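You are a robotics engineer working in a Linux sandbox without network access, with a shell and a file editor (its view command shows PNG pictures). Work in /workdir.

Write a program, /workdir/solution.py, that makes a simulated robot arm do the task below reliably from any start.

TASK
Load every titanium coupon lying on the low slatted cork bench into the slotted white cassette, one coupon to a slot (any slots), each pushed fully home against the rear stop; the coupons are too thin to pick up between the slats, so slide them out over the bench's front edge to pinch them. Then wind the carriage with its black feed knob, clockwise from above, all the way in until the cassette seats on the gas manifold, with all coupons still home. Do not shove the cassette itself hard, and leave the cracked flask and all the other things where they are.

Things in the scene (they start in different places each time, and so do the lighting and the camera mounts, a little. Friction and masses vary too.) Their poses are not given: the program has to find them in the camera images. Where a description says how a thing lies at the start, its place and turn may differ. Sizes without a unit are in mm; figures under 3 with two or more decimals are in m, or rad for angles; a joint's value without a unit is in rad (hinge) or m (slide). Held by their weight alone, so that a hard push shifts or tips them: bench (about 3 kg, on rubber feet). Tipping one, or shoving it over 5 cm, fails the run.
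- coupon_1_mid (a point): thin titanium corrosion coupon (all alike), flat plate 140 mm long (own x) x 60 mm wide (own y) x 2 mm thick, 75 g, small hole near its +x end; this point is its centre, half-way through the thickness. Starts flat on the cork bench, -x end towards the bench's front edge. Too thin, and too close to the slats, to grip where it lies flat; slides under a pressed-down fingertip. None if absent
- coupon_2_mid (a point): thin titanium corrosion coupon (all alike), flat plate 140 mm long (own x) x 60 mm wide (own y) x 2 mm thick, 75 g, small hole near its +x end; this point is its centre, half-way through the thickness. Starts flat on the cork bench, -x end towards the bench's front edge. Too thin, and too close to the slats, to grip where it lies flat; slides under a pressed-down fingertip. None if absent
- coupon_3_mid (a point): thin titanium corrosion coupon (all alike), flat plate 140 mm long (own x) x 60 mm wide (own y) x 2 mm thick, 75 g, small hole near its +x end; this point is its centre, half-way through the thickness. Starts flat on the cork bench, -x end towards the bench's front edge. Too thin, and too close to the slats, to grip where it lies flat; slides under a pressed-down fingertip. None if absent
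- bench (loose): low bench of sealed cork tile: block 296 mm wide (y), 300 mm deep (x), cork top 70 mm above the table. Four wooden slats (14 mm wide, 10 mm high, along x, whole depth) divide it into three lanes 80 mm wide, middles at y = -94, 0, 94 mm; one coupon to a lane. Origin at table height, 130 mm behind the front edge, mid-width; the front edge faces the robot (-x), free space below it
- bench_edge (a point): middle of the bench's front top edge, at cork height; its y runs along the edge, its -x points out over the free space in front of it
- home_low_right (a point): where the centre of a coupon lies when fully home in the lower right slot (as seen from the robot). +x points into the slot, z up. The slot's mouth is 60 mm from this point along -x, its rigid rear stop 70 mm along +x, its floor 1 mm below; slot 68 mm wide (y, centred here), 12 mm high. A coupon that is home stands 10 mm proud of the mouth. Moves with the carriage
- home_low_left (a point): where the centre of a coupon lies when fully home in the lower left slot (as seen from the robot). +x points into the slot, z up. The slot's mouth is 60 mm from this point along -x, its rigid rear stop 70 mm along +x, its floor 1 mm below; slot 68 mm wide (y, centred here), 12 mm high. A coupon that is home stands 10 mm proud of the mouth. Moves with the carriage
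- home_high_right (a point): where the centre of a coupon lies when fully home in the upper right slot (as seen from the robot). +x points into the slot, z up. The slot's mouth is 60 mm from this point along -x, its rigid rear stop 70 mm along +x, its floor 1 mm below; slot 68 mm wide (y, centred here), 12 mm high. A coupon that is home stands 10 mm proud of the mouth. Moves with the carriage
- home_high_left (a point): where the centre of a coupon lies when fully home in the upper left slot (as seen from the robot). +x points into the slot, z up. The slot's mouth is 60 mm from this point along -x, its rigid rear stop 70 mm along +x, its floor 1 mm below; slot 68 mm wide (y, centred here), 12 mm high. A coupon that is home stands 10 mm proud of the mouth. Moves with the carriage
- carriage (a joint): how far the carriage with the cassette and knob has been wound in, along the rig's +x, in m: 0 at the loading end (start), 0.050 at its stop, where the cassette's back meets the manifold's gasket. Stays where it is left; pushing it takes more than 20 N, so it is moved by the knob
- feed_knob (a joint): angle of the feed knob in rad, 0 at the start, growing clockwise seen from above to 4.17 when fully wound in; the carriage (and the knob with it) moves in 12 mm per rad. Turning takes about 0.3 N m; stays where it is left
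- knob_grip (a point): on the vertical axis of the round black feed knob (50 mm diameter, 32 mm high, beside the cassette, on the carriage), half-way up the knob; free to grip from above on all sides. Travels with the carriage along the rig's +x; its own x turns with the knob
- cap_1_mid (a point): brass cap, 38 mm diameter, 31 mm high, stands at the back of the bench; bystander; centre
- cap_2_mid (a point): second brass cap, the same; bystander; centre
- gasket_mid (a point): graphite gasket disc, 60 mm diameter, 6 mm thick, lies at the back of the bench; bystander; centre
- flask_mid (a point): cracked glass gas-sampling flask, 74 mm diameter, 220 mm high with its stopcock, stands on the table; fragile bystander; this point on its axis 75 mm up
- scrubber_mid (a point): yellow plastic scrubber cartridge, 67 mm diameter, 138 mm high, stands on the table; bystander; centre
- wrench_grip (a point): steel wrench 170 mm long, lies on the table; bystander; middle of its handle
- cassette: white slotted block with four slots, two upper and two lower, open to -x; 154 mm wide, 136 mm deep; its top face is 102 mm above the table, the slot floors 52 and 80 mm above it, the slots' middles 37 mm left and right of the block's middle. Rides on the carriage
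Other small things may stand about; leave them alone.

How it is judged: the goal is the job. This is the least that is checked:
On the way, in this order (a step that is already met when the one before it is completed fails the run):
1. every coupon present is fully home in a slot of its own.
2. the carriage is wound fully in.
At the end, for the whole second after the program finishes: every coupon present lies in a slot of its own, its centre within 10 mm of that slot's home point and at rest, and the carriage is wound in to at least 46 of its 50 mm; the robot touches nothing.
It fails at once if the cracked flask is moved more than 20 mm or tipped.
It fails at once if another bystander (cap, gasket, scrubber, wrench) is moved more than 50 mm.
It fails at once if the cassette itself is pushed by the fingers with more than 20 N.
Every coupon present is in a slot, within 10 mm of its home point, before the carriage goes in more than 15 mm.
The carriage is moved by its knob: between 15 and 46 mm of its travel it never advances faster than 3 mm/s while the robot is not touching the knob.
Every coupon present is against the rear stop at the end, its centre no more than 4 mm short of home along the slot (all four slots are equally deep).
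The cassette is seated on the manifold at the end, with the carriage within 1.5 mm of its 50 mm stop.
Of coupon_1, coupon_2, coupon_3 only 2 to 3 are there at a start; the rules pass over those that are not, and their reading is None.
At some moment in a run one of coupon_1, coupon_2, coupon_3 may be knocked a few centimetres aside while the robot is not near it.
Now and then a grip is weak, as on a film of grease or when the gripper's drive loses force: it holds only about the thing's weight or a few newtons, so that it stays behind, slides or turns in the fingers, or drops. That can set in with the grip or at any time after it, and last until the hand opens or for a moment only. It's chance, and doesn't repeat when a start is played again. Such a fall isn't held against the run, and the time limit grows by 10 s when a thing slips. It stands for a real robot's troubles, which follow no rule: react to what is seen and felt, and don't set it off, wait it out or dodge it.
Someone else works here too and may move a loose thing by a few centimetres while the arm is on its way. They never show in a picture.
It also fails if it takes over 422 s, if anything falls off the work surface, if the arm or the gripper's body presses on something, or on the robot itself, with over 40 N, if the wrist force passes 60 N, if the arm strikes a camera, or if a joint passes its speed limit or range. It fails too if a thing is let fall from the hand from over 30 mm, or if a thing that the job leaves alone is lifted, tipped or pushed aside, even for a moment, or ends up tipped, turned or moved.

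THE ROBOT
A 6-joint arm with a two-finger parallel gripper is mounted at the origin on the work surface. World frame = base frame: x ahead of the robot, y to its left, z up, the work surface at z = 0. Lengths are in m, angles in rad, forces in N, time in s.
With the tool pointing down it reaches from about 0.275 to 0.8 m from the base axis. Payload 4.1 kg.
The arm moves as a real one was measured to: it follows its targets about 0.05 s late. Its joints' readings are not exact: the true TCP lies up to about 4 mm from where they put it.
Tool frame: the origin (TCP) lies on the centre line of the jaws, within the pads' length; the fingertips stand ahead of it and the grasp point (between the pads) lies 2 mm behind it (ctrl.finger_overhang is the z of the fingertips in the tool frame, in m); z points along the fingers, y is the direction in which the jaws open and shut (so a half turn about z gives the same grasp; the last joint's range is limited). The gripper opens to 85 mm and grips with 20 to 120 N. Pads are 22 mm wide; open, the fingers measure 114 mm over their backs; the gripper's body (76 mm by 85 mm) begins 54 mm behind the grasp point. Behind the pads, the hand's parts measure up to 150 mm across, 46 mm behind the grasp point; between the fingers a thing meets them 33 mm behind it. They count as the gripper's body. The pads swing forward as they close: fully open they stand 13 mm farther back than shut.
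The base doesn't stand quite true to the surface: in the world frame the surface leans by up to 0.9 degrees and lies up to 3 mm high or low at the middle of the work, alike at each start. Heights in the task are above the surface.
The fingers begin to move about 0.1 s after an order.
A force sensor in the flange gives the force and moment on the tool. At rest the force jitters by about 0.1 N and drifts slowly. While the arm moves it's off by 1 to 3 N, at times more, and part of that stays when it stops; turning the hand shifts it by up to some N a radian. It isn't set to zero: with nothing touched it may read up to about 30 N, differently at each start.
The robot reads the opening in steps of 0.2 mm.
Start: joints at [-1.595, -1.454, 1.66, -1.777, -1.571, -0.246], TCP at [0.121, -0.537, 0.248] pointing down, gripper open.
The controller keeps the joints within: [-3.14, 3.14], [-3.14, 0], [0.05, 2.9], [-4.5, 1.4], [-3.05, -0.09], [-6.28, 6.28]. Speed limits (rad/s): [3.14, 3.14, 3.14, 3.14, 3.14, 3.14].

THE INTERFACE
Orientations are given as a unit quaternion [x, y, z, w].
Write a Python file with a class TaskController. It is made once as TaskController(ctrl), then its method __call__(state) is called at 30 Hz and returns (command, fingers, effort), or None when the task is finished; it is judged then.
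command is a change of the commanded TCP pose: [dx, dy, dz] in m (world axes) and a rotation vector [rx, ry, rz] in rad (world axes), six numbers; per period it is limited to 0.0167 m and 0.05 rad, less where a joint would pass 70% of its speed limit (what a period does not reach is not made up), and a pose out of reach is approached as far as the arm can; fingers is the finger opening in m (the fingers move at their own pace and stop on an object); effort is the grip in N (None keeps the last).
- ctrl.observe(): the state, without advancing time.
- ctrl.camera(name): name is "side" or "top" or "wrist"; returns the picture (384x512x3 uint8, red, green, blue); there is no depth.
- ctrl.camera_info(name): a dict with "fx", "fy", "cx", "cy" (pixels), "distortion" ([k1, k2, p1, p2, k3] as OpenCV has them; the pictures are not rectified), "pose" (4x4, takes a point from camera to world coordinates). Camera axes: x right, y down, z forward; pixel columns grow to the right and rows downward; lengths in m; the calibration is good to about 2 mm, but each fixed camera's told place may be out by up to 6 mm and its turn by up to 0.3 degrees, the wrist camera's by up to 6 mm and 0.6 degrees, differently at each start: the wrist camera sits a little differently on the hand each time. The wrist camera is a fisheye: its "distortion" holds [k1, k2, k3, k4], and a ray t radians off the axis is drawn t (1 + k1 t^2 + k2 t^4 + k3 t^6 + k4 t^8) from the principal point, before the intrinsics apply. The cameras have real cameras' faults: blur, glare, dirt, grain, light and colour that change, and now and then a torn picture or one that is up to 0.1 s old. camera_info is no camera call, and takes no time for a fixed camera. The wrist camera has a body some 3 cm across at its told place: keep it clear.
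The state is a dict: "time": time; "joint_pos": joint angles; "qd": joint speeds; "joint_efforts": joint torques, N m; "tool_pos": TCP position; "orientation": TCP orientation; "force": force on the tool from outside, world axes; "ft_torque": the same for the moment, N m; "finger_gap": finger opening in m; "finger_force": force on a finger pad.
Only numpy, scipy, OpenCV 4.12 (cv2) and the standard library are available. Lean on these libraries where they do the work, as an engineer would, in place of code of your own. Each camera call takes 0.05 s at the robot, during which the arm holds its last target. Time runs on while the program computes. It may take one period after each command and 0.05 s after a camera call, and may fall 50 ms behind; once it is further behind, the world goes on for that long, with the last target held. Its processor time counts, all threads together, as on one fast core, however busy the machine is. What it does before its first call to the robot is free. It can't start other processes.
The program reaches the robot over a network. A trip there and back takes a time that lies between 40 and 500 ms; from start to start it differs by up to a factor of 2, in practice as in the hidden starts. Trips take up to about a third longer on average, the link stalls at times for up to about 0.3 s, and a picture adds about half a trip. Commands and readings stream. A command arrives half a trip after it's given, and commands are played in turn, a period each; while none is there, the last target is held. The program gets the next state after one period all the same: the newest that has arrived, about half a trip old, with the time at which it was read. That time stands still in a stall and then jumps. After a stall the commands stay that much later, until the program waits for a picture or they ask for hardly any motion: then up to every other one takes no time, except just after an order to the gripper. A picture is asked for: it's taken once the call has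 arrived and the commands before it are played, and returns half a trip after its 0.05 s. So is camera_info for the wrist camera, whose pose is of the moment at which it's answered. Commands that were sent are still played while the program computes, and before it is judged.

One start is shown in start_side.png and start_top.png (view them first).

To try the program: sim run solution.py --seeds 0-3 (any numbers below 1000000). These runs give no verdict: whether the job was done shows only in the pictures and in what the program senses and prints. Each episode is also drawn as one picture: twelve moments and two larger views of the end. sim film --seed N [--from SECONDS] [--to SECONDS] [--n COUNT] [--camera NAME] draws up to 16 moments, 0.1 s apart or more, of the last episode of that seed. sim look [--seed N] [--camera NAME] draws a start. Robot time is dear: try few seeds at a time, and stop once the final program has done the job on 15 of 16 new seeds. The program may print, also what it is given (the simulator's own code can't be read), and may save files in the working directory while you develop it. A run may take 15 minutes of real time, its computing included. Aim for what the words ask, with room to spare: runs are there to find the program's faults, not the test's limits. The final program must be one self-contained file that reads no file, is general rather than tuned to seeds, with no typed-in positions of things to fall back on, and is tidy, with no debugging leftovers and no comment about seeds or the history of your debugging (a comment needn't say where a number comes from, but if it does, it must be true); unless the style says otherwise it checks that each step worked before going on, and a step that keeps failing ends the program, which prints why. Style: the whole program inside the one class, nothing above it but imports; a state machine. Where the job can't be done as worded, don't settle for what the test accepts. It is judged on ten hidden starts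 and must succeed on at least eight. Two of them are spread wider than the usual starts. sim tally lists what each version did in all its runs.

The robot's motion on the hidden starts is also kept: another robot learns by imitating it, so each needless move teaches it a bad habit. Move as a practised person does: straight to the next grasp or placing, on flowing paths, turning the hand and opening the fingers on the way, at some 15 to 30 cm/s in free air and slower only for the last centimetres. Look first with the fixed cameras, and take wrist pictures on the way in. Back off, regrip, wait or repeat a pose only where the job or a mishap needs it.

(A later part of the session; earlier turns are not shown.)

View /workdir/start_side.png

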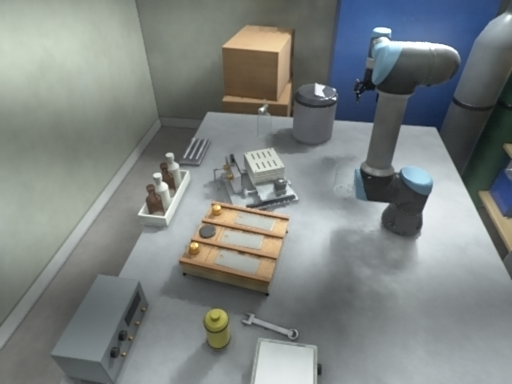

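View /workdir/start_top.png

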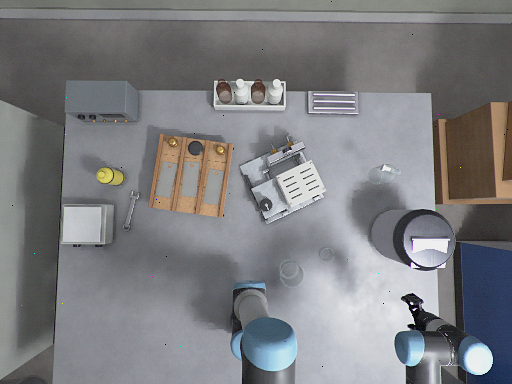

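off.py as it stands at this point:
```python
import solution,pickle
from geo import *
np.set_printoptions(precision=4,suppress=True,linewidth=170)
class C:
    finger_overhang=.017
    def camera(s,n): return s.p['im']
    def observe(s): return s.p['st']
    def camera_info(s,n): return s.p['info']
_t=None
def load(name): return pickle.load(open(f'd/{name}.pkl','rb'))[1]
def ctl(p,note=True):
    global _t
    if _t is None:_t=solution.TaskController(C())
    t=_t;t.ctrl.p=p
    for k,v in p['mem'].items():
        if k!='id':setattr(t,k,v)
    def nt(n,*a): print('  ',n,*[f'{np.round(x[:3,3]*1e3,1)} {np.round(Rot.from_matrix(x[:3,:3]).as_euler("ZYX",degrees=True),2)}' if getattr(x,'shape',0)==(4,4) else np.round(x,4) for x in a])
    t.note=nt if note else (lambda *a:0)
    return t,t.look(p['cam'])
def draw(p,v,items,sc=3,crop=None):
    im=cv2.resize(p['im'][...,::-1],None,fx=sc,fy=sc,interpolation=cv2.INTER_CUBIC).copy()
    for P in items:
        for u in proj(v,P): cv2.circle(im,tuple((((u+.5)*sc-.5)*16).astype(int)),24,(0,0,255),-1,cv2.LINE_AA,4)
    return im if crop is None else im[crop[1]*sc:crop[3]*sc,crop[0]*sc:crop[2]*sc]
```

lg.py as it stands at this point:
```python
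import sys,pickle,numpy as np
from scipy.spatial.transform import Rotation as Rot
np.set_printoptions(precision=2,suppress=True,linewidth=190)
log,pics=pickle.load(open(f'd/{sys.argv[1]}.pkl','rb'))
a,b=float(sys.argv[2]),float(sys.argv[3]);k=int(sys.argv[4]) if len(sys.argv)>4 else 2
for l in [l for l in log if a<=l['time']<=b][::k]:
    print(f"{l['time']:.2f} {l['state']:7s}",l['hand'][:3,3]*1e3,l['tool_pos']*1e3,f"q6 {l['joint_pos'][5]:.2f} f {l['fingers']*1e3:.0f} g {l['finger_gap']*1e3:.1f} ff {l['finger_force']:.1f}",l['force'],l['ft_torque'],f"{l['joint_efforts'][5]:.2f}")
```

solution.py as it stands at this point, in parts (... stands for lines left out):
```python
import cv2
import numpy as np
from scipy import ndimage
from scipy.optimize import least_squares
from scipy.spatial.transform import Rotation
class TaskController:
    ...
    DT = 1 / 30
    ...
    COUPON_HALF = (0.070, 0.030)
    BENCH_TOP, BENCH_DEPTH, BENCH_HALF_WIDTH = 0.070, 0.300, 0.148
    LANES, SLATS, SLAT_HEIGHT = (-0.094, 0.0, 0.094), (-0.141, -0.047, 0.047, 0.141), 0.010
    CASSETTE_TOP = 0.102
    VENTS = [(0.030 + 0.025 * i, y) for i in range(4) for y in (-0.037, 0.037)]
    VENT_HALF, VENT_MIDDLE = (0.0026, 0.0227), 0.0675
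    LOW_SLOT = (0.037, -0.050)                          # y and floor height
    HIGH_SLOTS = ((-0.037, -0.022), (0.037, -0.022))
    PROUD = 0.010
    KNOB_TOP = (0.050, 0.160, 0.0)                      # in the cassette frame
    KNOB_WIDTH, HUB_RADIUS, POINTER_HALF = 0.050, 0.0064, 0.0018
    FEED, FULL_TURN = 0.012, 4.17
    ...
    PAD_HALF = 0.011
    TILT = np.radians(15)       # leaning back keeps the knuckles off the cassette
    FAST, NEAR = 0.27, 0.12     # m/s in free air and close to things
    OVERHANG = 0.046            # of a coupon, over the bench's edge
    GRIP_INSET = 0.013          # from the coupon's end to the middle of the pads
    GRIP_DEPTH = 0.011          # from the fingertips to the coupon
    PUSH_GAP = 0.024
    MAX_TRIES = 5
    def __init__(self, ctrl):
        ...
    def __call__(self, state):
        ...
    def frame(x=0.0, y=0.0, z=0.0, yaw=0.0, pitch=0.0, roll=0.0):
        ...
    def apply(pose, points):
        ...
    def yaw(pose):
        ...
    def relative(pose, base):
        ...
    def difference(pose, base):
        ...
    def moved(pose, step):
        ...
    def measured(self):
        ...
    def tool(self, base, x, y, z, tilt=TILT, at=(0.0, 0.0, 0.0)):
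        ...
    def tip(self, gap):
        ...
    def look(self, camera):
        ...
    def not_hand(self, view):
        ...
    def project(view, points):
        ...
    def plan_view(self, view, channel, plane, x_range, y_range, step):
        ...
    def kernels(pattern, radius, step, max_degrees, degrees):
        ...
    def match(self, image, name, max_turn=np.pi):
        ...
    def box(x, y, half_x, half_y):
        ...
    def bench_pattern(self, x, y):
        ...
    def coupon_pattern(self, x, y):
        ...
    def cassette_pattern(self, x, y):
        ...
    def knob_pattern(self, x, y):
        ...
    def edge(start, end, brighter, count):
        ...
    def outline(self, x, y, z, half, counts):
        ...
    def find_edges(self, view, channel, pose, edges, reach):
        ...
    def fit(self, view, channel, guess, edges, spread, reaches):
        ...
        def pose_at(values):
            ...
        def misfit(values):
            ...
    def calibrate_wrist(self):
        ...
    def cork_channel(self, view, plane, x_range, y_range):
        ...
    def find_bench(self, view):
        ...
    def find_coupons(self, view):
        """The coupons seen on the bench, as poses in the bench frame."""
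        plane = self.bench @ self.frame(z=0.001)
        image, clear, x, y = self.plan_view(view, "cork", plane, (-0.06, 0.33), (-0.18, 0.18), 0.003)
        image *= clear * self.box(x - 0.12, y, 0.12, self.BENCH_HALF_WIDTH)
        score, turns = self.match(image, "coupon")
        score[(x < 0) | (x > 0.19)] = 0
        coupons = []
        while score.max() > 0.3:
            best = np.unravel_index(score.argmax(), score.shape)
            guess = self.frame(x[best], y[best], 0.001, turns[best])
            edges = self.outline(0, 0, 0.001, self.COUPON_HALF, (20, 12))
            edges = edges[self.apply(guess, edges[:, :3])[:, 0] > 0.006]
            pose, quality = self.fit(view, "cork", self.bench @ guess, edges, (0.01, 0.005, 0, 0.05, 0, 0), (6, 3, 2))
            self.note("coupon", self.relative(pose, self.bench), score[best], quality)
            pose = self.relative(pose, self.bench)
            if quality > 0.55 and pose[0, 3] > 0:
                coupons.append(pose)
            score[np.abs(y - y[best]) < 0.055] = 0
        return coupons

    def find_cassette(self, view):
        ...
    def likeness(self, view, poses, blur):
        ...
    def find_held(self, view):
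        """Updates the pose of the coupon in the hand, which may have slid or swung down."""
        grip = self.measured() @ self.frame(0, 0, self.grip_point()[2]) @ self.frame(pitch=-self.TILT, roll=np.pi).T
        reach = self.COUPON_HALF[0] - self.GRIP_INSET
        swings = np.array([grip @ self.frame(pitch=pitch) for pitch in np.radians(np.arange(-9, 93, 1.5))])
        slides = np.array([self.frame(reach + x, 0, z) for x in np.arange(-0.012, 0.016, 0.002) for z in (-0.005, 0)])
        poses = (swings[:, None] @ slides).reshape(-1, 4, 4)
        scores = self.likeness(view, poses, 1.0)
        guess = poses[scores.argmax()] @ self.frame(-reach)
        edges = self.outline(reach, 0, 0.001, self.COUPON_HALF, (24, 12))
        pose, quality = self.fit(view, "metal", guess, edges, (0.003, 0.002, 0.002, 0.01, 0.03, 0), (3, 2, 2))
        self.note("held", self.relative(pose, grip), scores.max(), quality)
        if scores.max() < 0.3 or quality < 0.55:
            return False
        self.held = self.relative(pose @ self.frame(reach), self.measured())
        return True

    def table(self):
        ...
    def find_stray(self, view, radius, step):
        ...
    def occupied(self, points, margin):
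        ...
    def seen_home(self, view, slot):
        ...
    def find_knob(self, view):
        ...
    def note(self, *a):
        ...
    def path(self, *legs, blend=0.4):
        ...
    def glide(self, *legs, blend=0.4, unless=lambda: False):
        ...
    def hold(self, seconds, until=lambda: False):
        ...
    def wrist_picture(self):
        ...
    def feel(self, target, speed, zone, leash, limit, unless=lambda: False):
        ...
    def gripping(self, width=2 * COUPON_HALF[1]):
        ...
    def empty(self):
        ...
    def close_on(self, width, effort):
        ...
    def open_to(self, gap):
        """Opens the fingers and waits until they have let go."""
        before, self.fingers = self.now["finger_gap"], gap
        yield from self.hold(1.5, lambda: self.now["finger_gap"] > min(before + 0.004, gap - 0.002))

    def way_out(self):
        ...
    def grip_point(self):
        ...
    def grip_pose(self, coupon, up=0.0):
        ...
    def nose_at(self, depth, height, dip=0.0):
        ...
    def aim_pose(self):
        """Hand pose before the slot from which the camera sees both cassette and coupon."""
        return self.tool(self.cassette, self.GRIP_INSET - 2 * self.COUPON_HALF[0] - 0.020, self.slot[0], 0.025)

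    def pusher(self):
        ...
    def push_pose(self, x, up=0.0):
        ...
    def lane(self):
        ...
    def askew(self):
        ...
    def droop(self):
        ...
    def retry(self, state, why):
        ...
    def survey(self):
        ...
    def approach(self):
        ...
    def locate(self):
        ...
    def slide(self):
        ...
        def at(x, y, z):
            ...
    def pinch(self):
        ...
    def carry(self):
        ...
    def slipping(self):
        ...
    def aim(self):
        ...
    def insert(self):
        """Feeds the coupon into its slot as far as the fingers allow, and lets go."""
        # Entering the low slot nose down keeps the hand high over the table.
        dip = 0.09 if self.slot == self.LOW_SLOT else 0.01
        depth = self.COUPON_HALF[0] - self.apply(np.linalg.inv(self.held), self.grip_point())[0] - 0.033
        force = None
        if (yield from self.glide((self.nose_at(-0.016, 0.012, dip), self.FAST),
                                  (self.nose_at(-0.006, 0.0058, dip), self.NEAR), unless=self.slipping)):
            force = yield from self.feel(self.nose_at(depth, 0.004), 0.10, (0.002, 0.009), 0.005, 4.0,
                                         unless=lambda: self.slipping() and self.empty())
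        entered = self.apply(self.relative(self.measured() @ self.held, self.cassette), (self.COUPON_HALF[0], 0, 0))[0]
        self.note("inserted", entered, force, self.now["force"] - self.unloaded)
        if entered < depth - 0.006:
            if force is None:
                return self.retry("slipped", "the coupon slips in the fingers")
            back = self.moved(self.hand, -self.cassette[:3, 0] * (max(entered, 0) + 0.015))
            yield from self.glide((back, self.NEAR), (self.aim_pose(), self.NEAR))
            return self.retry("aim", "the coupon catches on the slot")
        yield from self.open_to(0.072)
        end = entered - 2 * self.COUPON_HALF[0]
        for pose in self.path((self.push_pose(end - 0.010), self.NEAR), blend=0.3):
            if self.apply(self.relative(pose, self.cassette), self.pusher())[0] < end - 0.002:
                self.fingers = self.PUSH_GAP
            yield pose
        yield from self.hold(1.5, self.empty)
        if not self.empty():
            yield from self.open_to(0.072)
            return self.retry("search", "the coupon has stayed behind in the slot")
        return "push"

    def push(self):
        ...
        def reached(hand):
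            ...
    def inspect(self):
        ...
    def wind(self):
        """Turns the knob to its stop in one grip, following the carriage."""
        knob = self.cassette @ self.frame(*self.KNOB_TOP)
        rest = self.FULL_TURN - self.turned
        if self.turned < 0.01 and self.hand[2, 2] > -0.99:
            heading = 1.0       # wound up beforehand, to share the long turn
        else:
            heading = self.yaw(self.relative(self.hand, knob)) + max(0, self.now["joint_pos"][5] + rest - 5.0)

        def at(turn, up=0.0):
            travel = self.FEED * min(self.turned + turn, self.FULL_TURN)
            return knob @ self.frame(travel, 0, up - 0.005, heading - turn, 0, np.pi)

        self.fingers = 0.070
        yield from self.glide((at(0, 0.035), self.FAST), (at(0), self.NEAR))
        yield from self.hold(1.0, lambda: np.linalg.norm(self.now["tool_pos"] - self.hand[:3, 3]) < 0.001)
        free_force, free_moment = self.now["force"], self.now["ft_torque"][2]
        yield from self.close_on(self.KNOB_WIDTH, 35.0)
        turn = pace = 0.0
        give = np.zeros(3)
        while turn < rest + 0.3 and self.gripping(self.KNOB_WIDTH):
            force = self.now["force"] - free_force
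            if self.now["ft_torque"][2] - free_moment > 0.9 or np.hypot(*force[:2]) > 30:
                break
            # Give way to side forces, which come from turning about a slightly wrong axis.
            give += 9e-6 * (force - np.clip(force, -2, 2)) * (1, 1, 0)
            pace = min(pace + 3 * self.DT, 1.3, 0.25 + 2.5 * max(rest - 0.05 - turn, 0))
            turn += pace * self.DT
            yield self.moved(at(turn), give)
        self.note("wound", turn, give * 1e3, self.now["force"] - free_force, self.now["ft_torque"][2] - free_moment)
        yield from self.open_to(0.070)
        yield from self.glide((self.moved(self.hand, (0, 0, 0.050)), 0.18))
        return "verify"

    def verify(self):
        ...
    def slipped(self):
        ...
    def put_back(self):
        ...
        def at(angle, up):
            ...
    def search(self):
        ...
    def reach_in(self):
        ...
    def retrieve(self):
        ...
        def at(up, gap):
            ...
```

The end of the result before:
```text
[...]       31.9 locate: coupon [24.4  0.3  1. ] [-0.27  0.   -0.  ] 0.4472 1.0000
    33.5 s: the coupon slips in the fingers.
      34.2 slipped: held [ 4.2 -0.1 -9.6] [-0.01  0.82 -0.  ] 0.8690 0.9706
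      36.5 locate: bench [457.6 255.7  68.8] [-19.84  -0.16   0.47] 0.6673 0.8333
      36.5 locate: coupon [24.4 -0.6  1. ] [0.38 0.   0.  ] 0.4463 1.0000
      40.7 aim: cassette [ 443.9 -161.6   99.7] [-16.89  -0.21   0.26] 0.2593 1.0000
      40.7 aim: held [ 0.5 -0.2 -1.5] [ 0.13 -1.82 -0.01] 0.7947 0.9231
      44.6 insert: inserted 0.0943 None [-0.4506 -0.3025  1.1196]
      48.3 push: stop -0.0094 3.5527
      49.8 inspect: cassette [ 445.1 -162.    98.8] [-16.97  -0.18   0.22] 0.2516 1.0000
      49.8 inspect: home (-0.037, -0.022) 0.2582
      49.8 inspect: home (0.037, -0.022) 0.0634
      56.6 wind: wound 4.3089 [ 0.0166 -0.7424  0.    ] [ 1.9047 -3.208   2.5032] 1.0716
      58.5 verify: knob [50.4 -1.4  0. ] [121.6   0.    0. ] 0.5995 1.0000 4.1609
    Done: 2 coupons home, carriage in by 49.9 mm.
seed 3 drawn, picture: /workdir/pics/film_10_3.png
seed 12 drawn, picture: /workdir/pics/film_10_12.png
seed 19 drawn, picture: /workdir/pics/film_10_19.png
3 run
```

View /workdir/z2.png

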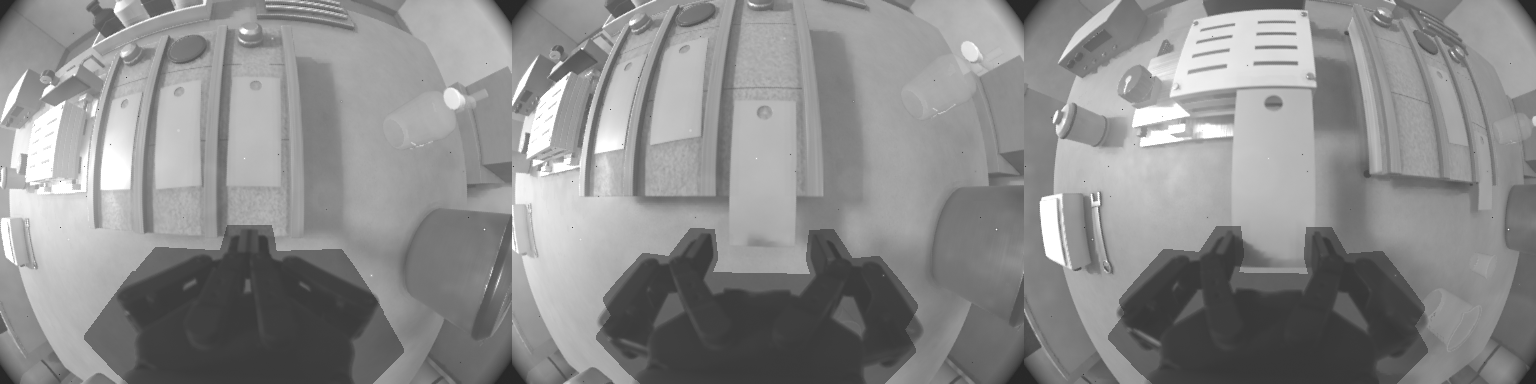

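```bash
cd /workdir; ls -t d | head -4; sed -i "s/s.id=_tm.strftime('%H%M%S')+f'_{abs(st\[\"force\"\]\[0\])\*100:.0f}'/s.id=_tm.strftime('%H%M%S')+f'_{np.abs(st[\"force\"]).sum()*1000:.0f}'/" devtail.py; python3 - <<'E'
from off import *
P=load('083356_773');out=[]
for p in [p for p in P if p['tag'].startswith('aim')][:3]:
    t,v=ctl(p);t.find_held(v)
    out.append(draw(p,v,[ap(t.measured()@t.held,t.outline(0,0,.001,(.07,.03),(10,5))[:,:3])],4,(170,30,340,290)))
cv2.imwrite('z1.png',np.hstack(out))
print([p['tag'] for p in load('083356_705')])
E
python3 lg.py 083356_705 49.3 53 3;python3 lg.py 083356_773 35.8 37 1
```

View /workdir/z1.png

```text
083356_705.pkl
083356_773.pkl
082426_841.pkl
082350_773.pkl
   held [ 1.1  0.  -2.1] [-0.22 -0.4   0.  ] 0.8195 1.0
   held [ 0.1 -0.4 -1. ] [ 0.39 -2.57 -0.01] 0.8293 0.8281
   held [-0.2 -0.4 -1.7] [ 0.46 -3.45 -0.05] 0.8251 0.8125
['survey 0.3', 'survey 2.0', 'locate 6.5', 'locate 11.9', 'aim 16.4', 'locate 26.9', 'locate 33.3', 'aim 38.3', 'inspect 47.6', 'verify 53.4', 'verify 58.1', 'verify 63.7']
49.30 wind    [ 501.25 -102.35   95.08] [ 501.11 -102.25   97.48] q6 -1.53 f 70 g 69.9 ff 0.0 [ 8.04 21.11 -4.8 ] [-1.09  0.25 -0.75] -0.01
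49.40 wind    [ 501.25 -102.35   95.08] [ 501.13 -102.28   95.06] q6 -1.53 f 38 g 69.9 ff 0.0 [ 7.97 21.69 -5.13] [-1.11  0.23 -0.76] 0.01
49.42 wind    [ 501.25 -102.35   95.08] [ 501.15 -102.3    94.95] q6 -1.53 f 38 g 69.9 ff 0.0 [ 8.21 21.73 -4.8 ] [-1.11  0.25 -0.75] -0.06
49.53 wind    [ 501.25 -102.35   95.08] [ 501.23 -102.34   95.03] q6 -1.53 f 38 g 69.9 ff 0.0 [ 7.76 22.08 -5.13] [-1.13  0.24 -0.75] -0.01
49.67 wind    [ 501.25 -102.35   95.08] [ 501.25 -102.34   95.08] q6 -1.53 f 38 g 69.9 ff 0.0 [ 7.9  21.96 -4.97] [-1.14  0.23 -0.75] -0.00
49.80 wind    [ 501.25 -102.35   95.08] [ 501.25 -102.34   95.08] q6 -1.53 f 38 g 69.9 ff 0.0 [ 8.05 21.89 -5.07] [-1.13  0.23 -0.75] -0.04
49.88 wind    [ 501.25 -102.35   95.08] [ 501.25 -102.34   95.09] q6 -1.53 f 38 g 66.5 ff 0.0 [ 8.   21.98 -5.32] [-1.13  0.22 -0.76] -0.05
49.97 wind    [ 501.25 -102.35   95.08] [ 501.25 -102.34   95.08] q6 -1.53 f 38 g 54.4 ff 3.2 [ 8.41 21.3  -3.58] [-1.59 -0.64 -0.75] 0.02
50.07 wind    [ 501.59 -102.43   95.08] [ 502.79 -103.25   96.29] q6 -1.53 f 38 g 48.8 ff 41.5 [22.54 14.46 -4.2 ] [-2.96 -3.79 -0.71] 0.09
50.17 wind    [ 502.4  -102.53   95.08] [ 502.8  -103.25   96.29] q6 -1.53 f 38 g 48.8 ff 41.5 [22.71 14.61 -3.95] [-2.93 -3.8  -0.7 ] 0.04
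50.22 wind    [ 503.58 -102.61   95.08] [ 502.79 -103.26   96.28] q6 -1.53 f 38 g 48.8 ff 41.5 [22.64 14.71 -3.92] [-2.92 -3.78 -0.71] 0.05
50.34 wind    [ 505.12 -102.66   95.08] [ 502.79 -103.26   96.28] q6 -1.53 f 38 g 48.8 ff 41.5 [23.06 14.48 -3.77] [-2.93 -3.79 -0.7 ] 0.04
50.46 wind    [ 506.97 -102.69   95.08] [ 502.82 -103.26   96.28] q6 -1.53 f 38 g 48.8 ff 41.6 [22.26 14.95 -3.55] [-2.87 -3.58 -0.63] 0.49
50.58 wind    [ 508.8  -102.71   95.08] [ 503.29 -103.28   96.24] q6 -1.50 f 38 g 48.8 ff 42.0 [16.87 16.07  2.59] [-2.34 -2.   -0.31] 0.81
50.65 wind    [ 510.5  -102.69   95.08] [ 503.79 -103.28   96.22] q6 -1.47 f 38 g 48.8 ff 42.2 [14.31 17.13  4.97] [-2.08 -1.24 -0.34] 0.71
50.76 wind    [ 512.09 -102.64   95.08] [ 504.52 -103.27   96.21] q6 -1.41 f 38 g 48.8 ff 42.4 [11.2  17.5   6.76] [-1.87 -0.49 -0.35] 1.75
50.89 wind    [ 513.65 -102.57   95.07] [ 505.98 -103.22   96.17] q6 -1.30 f 38 g 48.8 ff 42.7 [ 6.38 19.69 10.81] [-1.4   0.7  -0.31] 0.45
51.00 wind    [ 515.15 -102.46   95.07] [ 507.76 -103.15   96.14] q6 -1.16 f 38 g 48.8 ff 43.0 [ 2.53 20.36 13.88] [-0.94  1.94 -0.27] -0.25
51.10 wind    [ 516.55 -102.37   95.07] [ 509.41 -103.07   96.12] q6 -1.03 f 38 g 48.8 ff 43.2 [-1.39 20.64 14.12] [-0.71  2.58 -0.19] -0.31
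51.19 wind    [ 517.9  -102.26   95.07] [ 510.88 -103.01   96.12] q6 -0.91 f 38 g 48.8 ff 43.3 [-2.09 21.57 16.  ] [-0.56  2.85 -0.15] -0.28
51.29 wind    [ 519.22 -102.16   95.07] [ 512.47 -102.93   96.12] q6 -0.78 f 38 g 48.8 ff 43.2 [-1.98 20.44 16.68] [-0.49  2.78 -0.03] -0.33
51.35 wind    [ 520.54 -102.06   95.07] [ 513.39 -102.88   96.13] q6 -0.70 f 38 g 48.8 ff 43.2 [-2.33 20.94 16.3 ] [-0.51  2.74  0.05] -0.34
51.48 wind    [ 521.45 -101.99   95.06] [ 515.33 -102.76   96.13] q6 -0.54 f 70 g 48.8 ff 43.1 [-1.27 21.16 13.5 ] [-0.63  2.45  0.18] -0.25
51.57 wind    [ 521.45 -101.99   95.06] [ 516.71 -102.69   96.14] q6 -0.42 f 70 g 48.8 ff 43.0 [ 0.95 20.61 13.18] [-0.68  1.87  0.3 ] -0.29
51.67 wind    [ 521.45 -101.99   95.06] [ 518.21 -102.6    96.16] q6 -0.29 f 70 g 48.8 ff 42.8 [ 4.69 19.91 10.09] [-0.81  1.17  0.42] -0.28
51.80 wind    [ 521.45 -101.99   95.06] [ 520.19 -102.49   96.18] q6 -0.11 f 70 g 48.8 ff 42.5 [ 7.36 19.12  7.94] [-0.99  0.06  0.62] -0.23
51.89 wind    [ 521.45 -101.99   95.06] [ 521.55 -102.42   96.2 ] q6 0.01 f 70 g 48.8 ff 42.4 [10.22 18.85  6.37] [-1.1  -0.63  0.76] -0.13
51.97 wind    [ 521.45 -101.99   95.06] [ 522.43 -102.38   96.21] q6 0.08 f 70 g 48.8 ff 42.3 [10.58 19.12  5.07] [-1.16 -0.79  0.76] -2.56
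52.08 wind    [ 521.45 -101.99   95.37] [ 521.57 -102.04   95.3 ] q6 0.09 f 70 g 58.2 ff 0.0 [ 5.75 20.96 -5.13] [-1.06  0.47  0.46] -0.01
52.12 wind    [ 521.45 -101.99   99.4 ] [ 521.46 -101.99   95.13] q6 0.09 f 70 g 64.3 ff 0.0 [ 6.15 20.71 -5.47] [-1.08  0.45  0.46] 0.04
52.30 wind    [ 521.45 -101.99  111.03] [ 521.45 -101.99   95.06] q6 0.09 f 70 g 69.9 ff 0.0 [ 6.21 20.86 -5.7 ] [-1.07  0.43  0.47] -0.03
52.37 wind    [ 521.45 -101.99  127.32] [ 521.44 -101.98   95.05] q6 0.09 f 70 g 69.9 ff 0.0 [ 6.4  20.9  -5.68] [-1.07  0.44  0.47] 0.01
52.48 wind    [ 521.45 -101.99  139.73] [ 521.45 -102.     95.06] q6 0.09 f 70 g 69.9 ff 0.0 [ 6.15 20.88 -5.66] [-1.07  0.45  0.46] 0.02
52.60 wind    [ 521.45 -101.99  144.54] [ 521.37 -101.97   95.65] q6 0.09 f 70 g 69.9 ff 0.0 [ 6.41 20.85 -6.03] [-1.06  0.44  0.45] 0.03
52.70 wind    [ 521.45 -101.99  145.06] [ 521.23 -101.9   100.6 ] q6 0.09 f 70 g 69.9 ff 0.0 [ 7.01 19.97 -6.9 ] [-1.06  0.48  0.42] -0.03
52.80 verify  [ 521.45 -101.99  145.06] [ 521.25 -101.92  113.18] q6 0.09 f 70 g 69.9 ff 0.0 [ 6.56 20.79 -5.33] [-1.07  0.41  0.47] 0.03
35.82 insert  [ 432.64 -254.54   86.71] [ 428.95 -254.35   87.04] q6 -0.88 f 48 g 57.1 ff 63.8 [ 7.15  0.51 -0.45] [-0.01  0.28  0.01] -0.16
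35.85 insert  [ 433.26 -254.54   86.69] [ 429.5  -254.37   86.75] q6 -0.88 f 48 g 57.1 ff 63.8 [ 6.75  0.25 -0.62] [-0.01  0.27  0.01] -0.11
35.88 insert  [ 433.77 -254.54   86.67] [ 429.78 -254.4    86.61] q6 -0.88 f 48 g 57.1 ff 63.8 [ 6.8   0.38 -0.2 ] [-0.02  0.3   0.02] -0.08
35.92 insert  [ 434.14 -254.54   86.66] [ 429.89 -254.43   86.59] q6 -0.88 f 48 g 57.1 ff 63.8 [ 6.54  0.25 -0.23] [-0.02  0.32  0.01] -0.01
35.94 insert  [ 434.42 -254.54   86.65] [ 429.96 -254.44   86.61] q6 -0.88 f 48 g 57.1 ff 63.8 [6.04 0.13 0.48] [-0.02  0.37  0.03] 0.12
35.98 insert  [ 434.69 -254.54   86.64] [ 430.24 -254.45   86.63] q6 -0.88 f 48 g 57.1 ff 63.8 [ 6.42  0.24 -0.05] [-0.01  0.36  0.01] 0.08
36.01 insert  [ 435.02 -254.54   86.63] [ 430.69 -254.48   86.67] q6 -0.87 f 48 g 57.1 ff 63.8 [ 6.68  0.28 -0.48] [-0.01  0.32  0.01] -0.04
36.02 insert  [ 435.31 -254.54   86.62] [ 430.89 -254.49   86.67] q6 -0.87 f 48 g 57.1 ff 63.8 [ 6.6   0.44 -0.6 ] [-0.02  0.31  0.01] -0.03
36.06 insert  [ 435.62 -254.54   86.61] [ 431.23 -254.5    86.68] q6 -0.87 f 48 g 57.1 ff 63.8 [ 6.57  0.01 -0.09] [-0.01  0.32  0.02] 0.03
36.09 insert  [ 435.95 -254.54   86.6 ] [ 431.6  -254.5    86.67] q6 -0.87 f 48 g 57.1 ff 63.8 [6.37 0.65 0.08] [-0.02  0.35  0.01] 0.03
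36.14 insert  [ 436.43 -254.54   86.58] [ 432.41 -254.5    86.66] q6 -0.87 f 48 g 57.1 ff 63.8 [ 6.02 -0.2  -0.47] [-0.03  0.34  0.01] -0.01
36.17 insert  [ 436.96 -254.54   86.56] [ 433.02 -254.51   86.64] q6 -0.87 f 48 g 57.1 ff 63.8 [ 6.08  0.46 -0.26] [-0.01  0.32  0.  ] -0.03
36.17 insert  [ 437.31 -254.54   86.55] [ 433.02 -254.51   86.64] q6 -0.87 f 48 g 57.1 ff 63.8 [ 6.08  0.46 -0.26] [-0.01  0.32  0.  ] -0.03
36.18 insert  [ 437.6  -254.54   86.54] [ 433.16 -254.51   86.63] q6 -0.87 f 48 g 57.1 ff 63.8 [ 6.03  0.74 -0.42] [-0.01  0.32  0.02] -0.03
36.22 insert  [ 437.94 -254.54   86.53] [ 433.64 -254.51   86.62] q6 -0.87 f 48 g 57.1 ff 63.8 [ 5.72  0.03 -0.59] [-0.02  0.31  0.  ] -0.03
36.25 insert  [ 438.3  -254.54   86.52] [ 434.  -254.5   86.6] q6 -0.87 f 48 g 57.1 ff 63.8 [ 5.73  0.42 -0.34] [-0.02  0.33  0.01] -0.06
36.35 insert  [ 438.8  -254.54   86.5 ] [ 434.82 -254.49   86.57] q6 -0.87 f 48 g 57.1 ff 63.8 [ 5.68  0.35 -0.03] [-0.01  0.34  0.02] -0.01
36.38 insert  [ 439.22 -254.54   86.49] [ 435.04 -254.5    86.57] q6 -0.87 f 48 g 57.1 ff 63.8 [ 5.73  0.52 -0.29] [-0.    0.33  0.02] -0.06
36.41 insert  [ 439.59 -254.54   86.47] [ 435.34 -254.5    86.55] q6 -0.87 f 48 g 57.1 ff 63.8 [ 5.75  0.24 -0.22] [-0.01  0.33  0.02] 0.01
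36.44 insert  [ 439.95 -254.54   86.46] [ 435.66 -254.5    86.54] q6 -0.87 f 48 g 57.1 ff 63.8 [5.55 0.23 0.01] [-0.01  0.33  0.02] -0.02
36.48 insert  [ 440.31 -254.54   86.45] [ 436.03 -254.5    86.52] q6 -0.87 f 48 g 57.1 ff 63.8 [ 5.85  0.33 -0.06] [-0.01  0.35  0.01] 0.10
36.51 insert  [ 440.71 -254.54   86.44] [ 436.51 -254.5    86.51] q6 -0.86 f 48 g 57.1 ff 63.8 [ 5.83  0.34 -0.63] [-0.02  0.34  0.01] -0.02
36.52 insert  [ 441.01 -254.54   86.43] [ 436.62 -254.5    86.5 ] q6 -0.86 f 48 g 57.1 ff 63.9 [4.34 0.2  0.12] [-0.04  0.79  0.06] 0.02
36.55 insert  [ 440.98 -254.54   86.43] [ 436.82 -254.54   86.38] q6 -0.86 f 48 g 57.1 ff 63.9 [-0.46 -0.5  -0.16] [-0.12  2.01  0.08] 0.09
36.58 insert  [ 440.81 -254.54   86.43] [ 436.93 -254.56   86.23] q6 -0.86 f 48 g 57.1 ff 63.9 [-3.34 -0.71  0.69] [-0.14  2.68  0.11] 0.15
36.62 insert  [ 440.37 -254.54   86.43] [ 437.06 -254.57   86.05] q6 -0.86 f 48 g 57.1 ff 64.0 [-7.71 -0.44  0.89] [-0.17  3.67  0.15] 0.13
36.66 insert  [ 439.52 -254.54   86.43] [ 437.18 -254.58   85.9 ] q6 -0.86 f 48 g 57.1 ff 64.0 [-11.77  -0.43   1.5 ] [-0.17  4.63  0.21] 0.18
36.69 insert  [ 438.15 -254.54   86.47] [ 437.32 -254.59   85.72] q6 -0.86 f 48 g 57.1 ff 64.0 [-16.11  -0.31   1.12] [-0.15  5.76  0.26] 0.20
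36.74 insert  [ 436.29 -254.54   86.65] [ 437.53 -254.6    85.44] q6 -0.86 f 48 g 57.1 ff 64.0 [-18.99  -0.86   1.07] [-0.15  6.58  0.27] 0.26
36.77 insert  [ 434.03 -254.55   87.1 ] [ 437.81 -254.6    85.36] q6 -0.86 f 48 g 57.1 ff 64.0 [-19.25  -0.87   1.35] [-0.14  6.56  0.28] 0.17
36.81 insert  [ 431.56 -254.57   87.95] [ 438.14 -254.6    85.32] q6 -0.86 f 48 g 57.1 ff 64.0 [-19.25  -0.45   1.54] [-0.11  6.55  0.29] 0.30
36.84 insert  [ 429.1  -254.6    89.33] [ 438.5 -254.6   85.3] q6 -0.86 f 48 g 57.1 ff 64.0 [-19.85  -0.52   1.56] [-0.11  6.57  0.28] 0.22
36.86 insert  [ 426.83 -254.64   91.31] [ 438.68 -254.61   85.29] q6 -0.86 f 48 g 57.1 ff 64.0 [-19.25  -0.65   1.41] [-0.11  6.53  0.28] 0.21
36.89 insert  [ 424.9  -254.69   93.86] [ 438.98 -254.62   85.29] q6 -0.86 f 48 g 57.1 ff 64.0 [-17.42  -0.77   1.73] [-0.11  6.23  0.27] 0.10
36.92 insert  [ 423.35 -254.75   96.94] [ 438.98 -254.66   85.33] q6 -0.86 f 48 g 57.1 ff 63.9 [-16.47  -0.66   1.4 ] [-0.12  5.85  0.24] 0.20
36.95 insert  [ 422.12 -254.83  100.42] [ 438.9  -254.65   85.39] q6 -0.86 f 48 g 57.1 ff 63.9 [-13.1   -0.7    0.95] [-0.15  5.12  0.2 ] 0.10
36.95 insert  [ 421.1  -254.91  104.15] [ 438.9  -254.65   85.39] q6 -0.86 f 48 g 57.1 ff 63.9 [-13.1   -0.7    0.95] [-0.15  5.12  0.2 ] 0.10
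36.95 insert  [ 420.19 -254.99  107.96] [ 438.9  -254.65   85.39] q6 -0.86 f 48 g 57.1 ff 63.9 [-13.1   -0.7    0.95] [-0.15  5.12  0.2 ] 0.10
36.95 insert  [ 419.34 -255.06  111.65] [ 438.9  -254.65   85.39] q6 -0.86 f 48 g 57.1 ff 63.9 [-13.1   -0.7    0.95] [-0.15  5.12  0.2 ] 0.10
36.95 insert  [ 418.56 -255.14  115.04] [ 438.9  -254.65   85.39] q6 -0.86 f 48 g 57.1 ff 63.9 [-13.1   -0.7    0.95] [-0.15  5.12  0.2 ] 0.10
```

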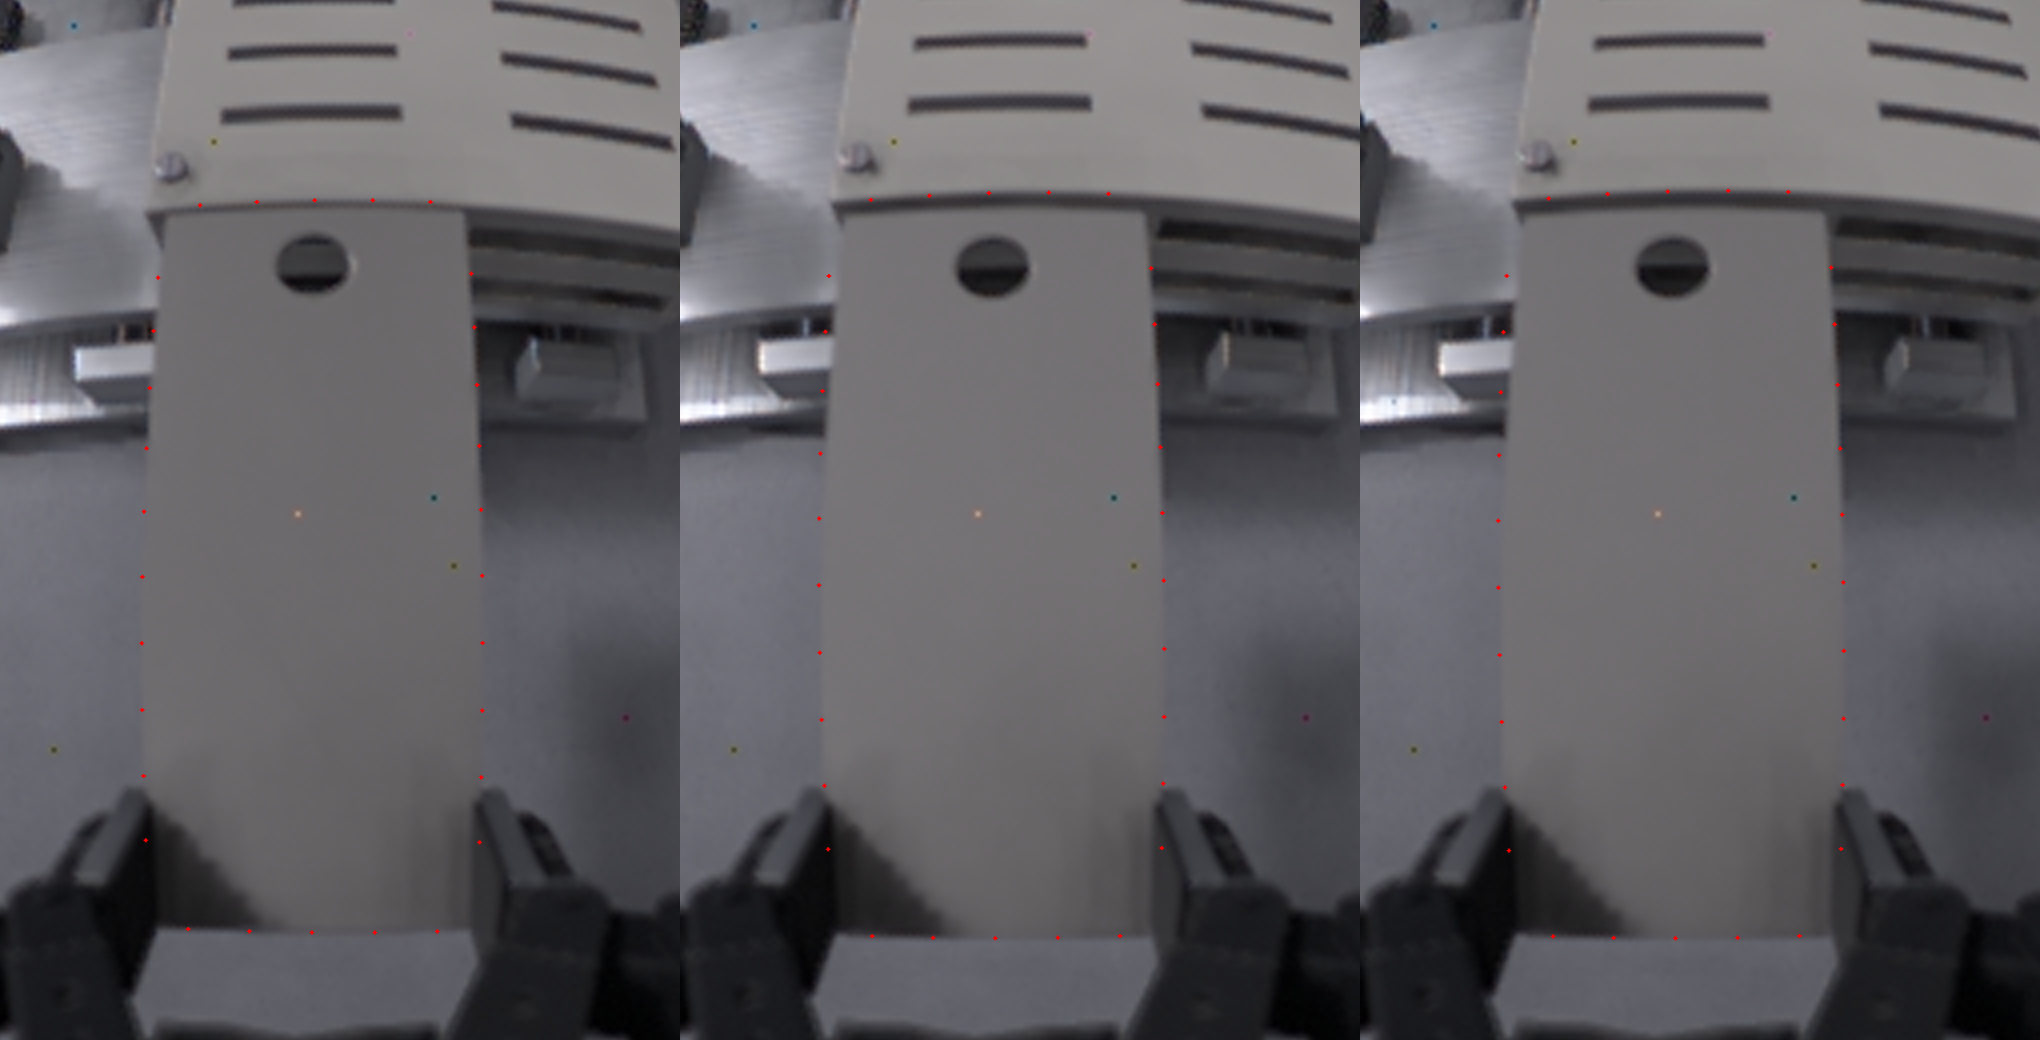

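```bash
cd /workdir; python3 - <<'E'
s=open('solution.py').read()
def R(a,b):
    global s
    assert s.count(a)==1,(s.count(a),a)
    s=s.replace(a,b)
R('''        """Hand pose before the slot from which the camera sees both cassette and coupon."""
        return self.tool(self.cassette, self.GRIP_INSET - 2 * self.COUPON_HALF[0] - 0.020, self.slot[0], 0.025)''','''        """Hand pose before the slot from which the coupon's nose shows against the cassette's plain top."""
        return self.tool(self.cassette, self.GRIP_INSET - 2 * self.COUPON_HALF[0] - 0.011, self.slot[0], 0.036)''')
R("edges = self.outline(reach, 0, 0.001, self.COUPON_HALF, (24, 12))","edges = self.outline(reach, 0, 0.001, self.COUPON_HALF, (30, 7))")
R("(0.002, 0.009), 0.005, 4.0","(0.004, 0.008), 0.0028, 3.5")
R("(self.nose_at(-0.016, 0.012, dip), self.FAST)","(self.nose_at(-0.011, 0.016, dip), self.FAST)")
R("(-0.06, 0.33), (-0.18, 0.18), 0.003)","(-0.06, 0.33), (-0.18, 0.18), 0.003)")
R("self.box(x - 0.12, y, 0.12, self.BENCH_HALF_WIDTH)","self.box(x - 0.14, y, 0.14, self.BENCH_HALF_WIDTH)")
R("(x > 0.19)","(x > 0.215)")
R('''        """Opens the fingers and waits until they have let go."""
        before, self.fingers = self.now["finger_gap"], gap
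        yield from self.hold(1.5, lambda: self.now["finger_gap"] > min(before + 0.004, gap - 0.002))''','''        """Opens the fingers and gives them time to let go."""
        self.fingers = gap
        yield from self.hold(0.2)''')
R('''free_force, free_moment = self.now["force"], self.now["ft_torque"][2]''','''free_force, moment = self.now["force"], self.now["ft_torque"][2]''')
R('''            if self.now["ft_torque"][2] - free_moment > 0.9 or np.hypot(*force[:2]) > 30:
                break
''','''            # The moment's reading drifts as the hand turns; the stop shows as a sudden rise.
            moment += 0.1 * (self.now["ft_torque"][2] - moment)
            if (turn > rest and self.now["ft_torque"][2] - moment > 0.5) or np.hypot(*force[:2]) > 32:
                break
''')
R('self.now["ft_torque"][2] - free_moment)','self.now["ft_torque"][2] - moment)')
open('solution.py','w').write(s)
E
cat > go.sh <<'E'
cat ${SRC:-solution.py} devtail.py $2 > dev.py; sim run dev.py --seeds $1 > out.txt; grep -v -e 'locate: ' -e 'survey: coupon' -e printed -e drawn out.txt
E
sh go.sh 3,16,58,61
```

```text
seed 3: ran (73.48 s, 1.61 s of it while the program computed)
  peaks (forces smoothed over 0.04 s; joint_speed as a share of its limit): {'wrist_N': 21.03, 'joint_speed': 0.41}; upsets: ['coupon_3 knocked at 43.4 s']
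    id 083658_8984
      0.3 survey: bench [389.  280.6  70. ] [0.21 0.   0.  ] 0.7386 0.9762
      0.3 survey: cassette [ 563.4 -293.8  102. ] [-0.19  0.    0.  ] 0.2431 1.0000
      8.6 slide: touch -0.0025 4.0382
      15.8 aim: cassette [ 563.  -291.9   98. ] [-0.08  0.2   0.45] 0.2442 1.0000
      15.8 aim: held [ 0.9  0.  -1.6] [-0.13  0.74 -0.01] 0.8264 1.0000
      19.5 insert: inserted 0.0946 None [-0.0426 -0.9539 -1.0987]
      22.6 push: stop -0.0094 5.3289
      27.8 slide: touch 0.0011 5.4594
      35.2 aim: cassette [ 563.4 -292.    98.9] [-0.06  0.15  0.49] 0.2270 1.0000
      35.2 aim: held [ 0.5 -0.3  0.4] [-0.03  0.66  0.  ] 0.7931 0.9545
      39.1 insert: inserted 0.0943 None [0.6732 0.4754 1.208 ]
      42.1 push: stop -0.0102 4.2674
      47.6 slide: touch 0.0004 3.3461
      55.2 aim: cassette [ 563.  -292.1   99.2] [-0.04  0.09  0.49] 0.2804 1.0000
      55.2 aim: held [-0.  -0.3  1.1] [-0.06  0.87 -0.  ] 0.8355 1.0000
      59.0 insert: inserted 0.0936 None [-0.9365 -0.7542  6.3265]
      62.1 push: stop -0.0104 4.2073
      63.5 inspect: cassette [ 563.5 -292.4   99. ] [0.03 0.21 0.59] 0.2730 1.0000
      63.5 inspect: home (-0.037, -0.022) 0.2622
      63.5 inspect: home (0.037, -0.05) 0.1291
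      63.5 inspect: home (0.037, -0.022) 0.3053
      70.3 wind: wound 4.3172 [ 0.4861 -0.2254  0.    ] [ 1.0106 -3.0599  5.4617] 0.9827
      71.8 verify: knob [49.7 -0.4  0. ] [121.39   0.     0.  ] 0.7068 1.0000 4.1645
    Done: 3 coupons home, carriage in by 50.0 mm.
seed 16: ran (47.55 s, 1.32 s of it while the program computed)
  peaks (forces smoothed over 0.04 s; joint_speed as a share of its limit): {'wrist_N': 19.55, 'joint_speed': 0.41}
    id 083658_21956
      0.3 survey: bench [418.5 124.6  70. ] [2.74 0.   0.  ] 0.7295 1.0000
      0.3 survey: cassette [ 463.7 -283.6  102. ] [-18.32   0.     0.  ] 0.2516 1.0000
      7.3 slide: touch -0.0018 4.1523
      13.0 aim: cassette [ 468.6 -281.7   99.1] [-17.79   0.26   0.02] 0.2354 1.0000
      13.0 aim: held [0.4 0.  0.3] [0.01 0.75 0.  ] 0.8318 0.9846
      16.2 insert: inserted 0.0941 None [-0.0521  0.4707  0.8387]
      18.8 push: stop -0.0099 4.9870
      23.5 slide: touch -0.0002 5.1773
      30.6 aim: cassette [ 467.5 -281.8   98.9] [-17.72   0.37   0.07] 0.2289 0.9922
      30.6 aim: held [-0.3  0.3 -2.1] [0.1  7.81 0.01] 0.8488 0.8769
      33.8 insert: inserted 0.0934 None [-0.1344  0.4794  0.4588]
      36.6 push: stop -0.0097 3.9020
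      38.1 inspect: cassette [ 468.5 -281.9   99. ] [-17.74   0.34   0.06] 0.2292 1.0000
      38.1 inspect: home (-0.037, -0.022) 0.2732
      38.1 inspect: home (0.037, -0.022) 0.3282
      44.5 wind: wound 4.2756 [-0.2672 -1.0375  0.    ] [-0.6964 -0.8084  5.3006] 0.9628
      46.0 verify: knob [50.9 -1.2  0. ] [121.3   0.    0. ] 0.6382 1.0000 4.1661
    Done: 2 coupons home, carriage in by 50.0 mm.
seed 58: ran (49.88 s, 1.39 s of it while the program computed)
  peaks (forces smoothed over 0.04 s; joint_speed as a share of its limit): {'wrist_N': 18.2, 'joint_speed': 0.41}
    id 083658_34168
      0.3 survey: bench [387.8 244.8  70. ] [20.14  0.    0.  ] 0.8142 1.0000
      0.3 survey: cassette [ 472.4 -190.1  102. ] [14.3  0.   0. ] 0.2530 1.0000
      7.9 slide: touch -0.0024 4.3064
      14.3 aim: cassette [ 469.8 -188.7  100.1] [14.56  0.04 -0.01] 0.1979 1.0000
      14.3 aim: held [0.1 0.  0.2] [0.02 1.   0.  ] 0.8201 0.9831
      17.7 insert: inserted 0.0938 None [ 0.0088 -0.0289  0.2001]
      20.8 push: stop -0.0092 6.2188
      25.7 slide: touch 0.0005 3.8378
      33.1 aim: cassette [ 469.3 -189.2   99.9] [14.62 -0.06  0.06] 0.1912 1.0000
      33.1 aim: held [-0.1  0.   1.2] [-0.12  1.33 -0.01] 0.7154 0.9831
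      36.3 insert: inserted 0.0934 None [-0.5869 -0.3496  0.7196]
      39.1 push: stop -0.0097 4.0194
      40.5 inspect: cassette [ 470.3 -189.   100.1] [14.59 -0.    0.03] 0.2070 1.0000
      40.5 inspect: home (-0.037, -0.022) 0.3077
      40.5 inspect: home (0.037, -0.022) 0.4056
      46.8 wind: wound 4.2422 [ 1.1188 -1.046   0.    ] [-0.0941 -1.2054  9.5105] 0.5324
      48.3 verify: knob [51.4 -1.5 -0. ] [122.09   0.     0.  ] 0.6102 1.0000 4.1523
    Done: 2 coupons home, carriage in by 49.8 mm.
seed 61: ran (65.01 s, 1.61 s of it while the program computed)
  peaks (forces smoothed over 0.04 s; joint_speed as a share of its limit): {'wrist_N': 19.12, 'joint_speed': 0.41}; upsets: ['coupon_2 knocked at 48.3 s']
    id 083658_8235
      0.3 survey: bench [484.9 138.   70. ] [16.64  0.    0.  ] 0.8149 1.0000
      0.3 survey: cassette [ 433.5 -235.9  102. ] [-25.8   0.    0. ] 0.2422 1.0000
      7.7 slide: touch -0.0022 3.9303
      13.8 aim: cassette [ 433.8 -237.3   99.3] [-25.03   0.27   0.05] 0.2452 1.0000
      13.8 aim: held [ 0.4  0.2 -0.5] [-0.13  0.93  0.01] 0.7969 1.0000
      17.3 insert: inserted 0.0942 None [ 0.2616  0.1903 -0.8808]
      19.9 push: stop -0.0099 4.7119
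      24.4 slide: touch -0.0002 6.7707
      30.6 aim: cassette [ 433.7 -237.    99.3] [-25.09   0.39   0.01] 0.2699 1.0000
      30.6 aim: held [ 0.7 -0.   0.2] [-0.06  1.37  0.  ] 0.7552 0.9394
      33.9 insert: inserted 0.0941 None [-0.3477 -0.1664 -0.8084]
      36.7 push: stop -0.0097 4.7475
      41.2 slide: touch 0.0002 4.5021
      48.0 aim: cassette [ 432.6 -237.2   99.3] [-25.03   0.31  -0.01] 0.2354 1.0000
      48.0 aim: held [-0.6 -0.1 -0.4] [0.05 0.27 0.  ] 0.7694 0.9538
      51.5 insert: inserted 0.0929 None [-0.1468 -1.3553  0.2404]
      54.1 push: stop -0.0098 4.1834
      55.5 inspect: cassette [ 433.6 -237.7   99.1] [-25.     0.32   0.09] 0.2295 1.0000
      55.5 inspect: home (-0.037, -0.022) 0.4066
      55.5 inspect: home (0.037, -0.05) 0.1011
      55.5 inspect: home (0.037, -0.022) 0.4424
      62.0 wind: wound 4.2506 [ 0.1901 -1.7598  0.    ] [-2.1686 -2.2666 10.3089] 0.8538
      63.4 verify: knob [51.  -1.4 -0. ] [121.44   0.     0.  ] 0.8141 1.0000 4.1637
    Done: 3 coupons home, carriage in by 50.0 mm.
4 run
```

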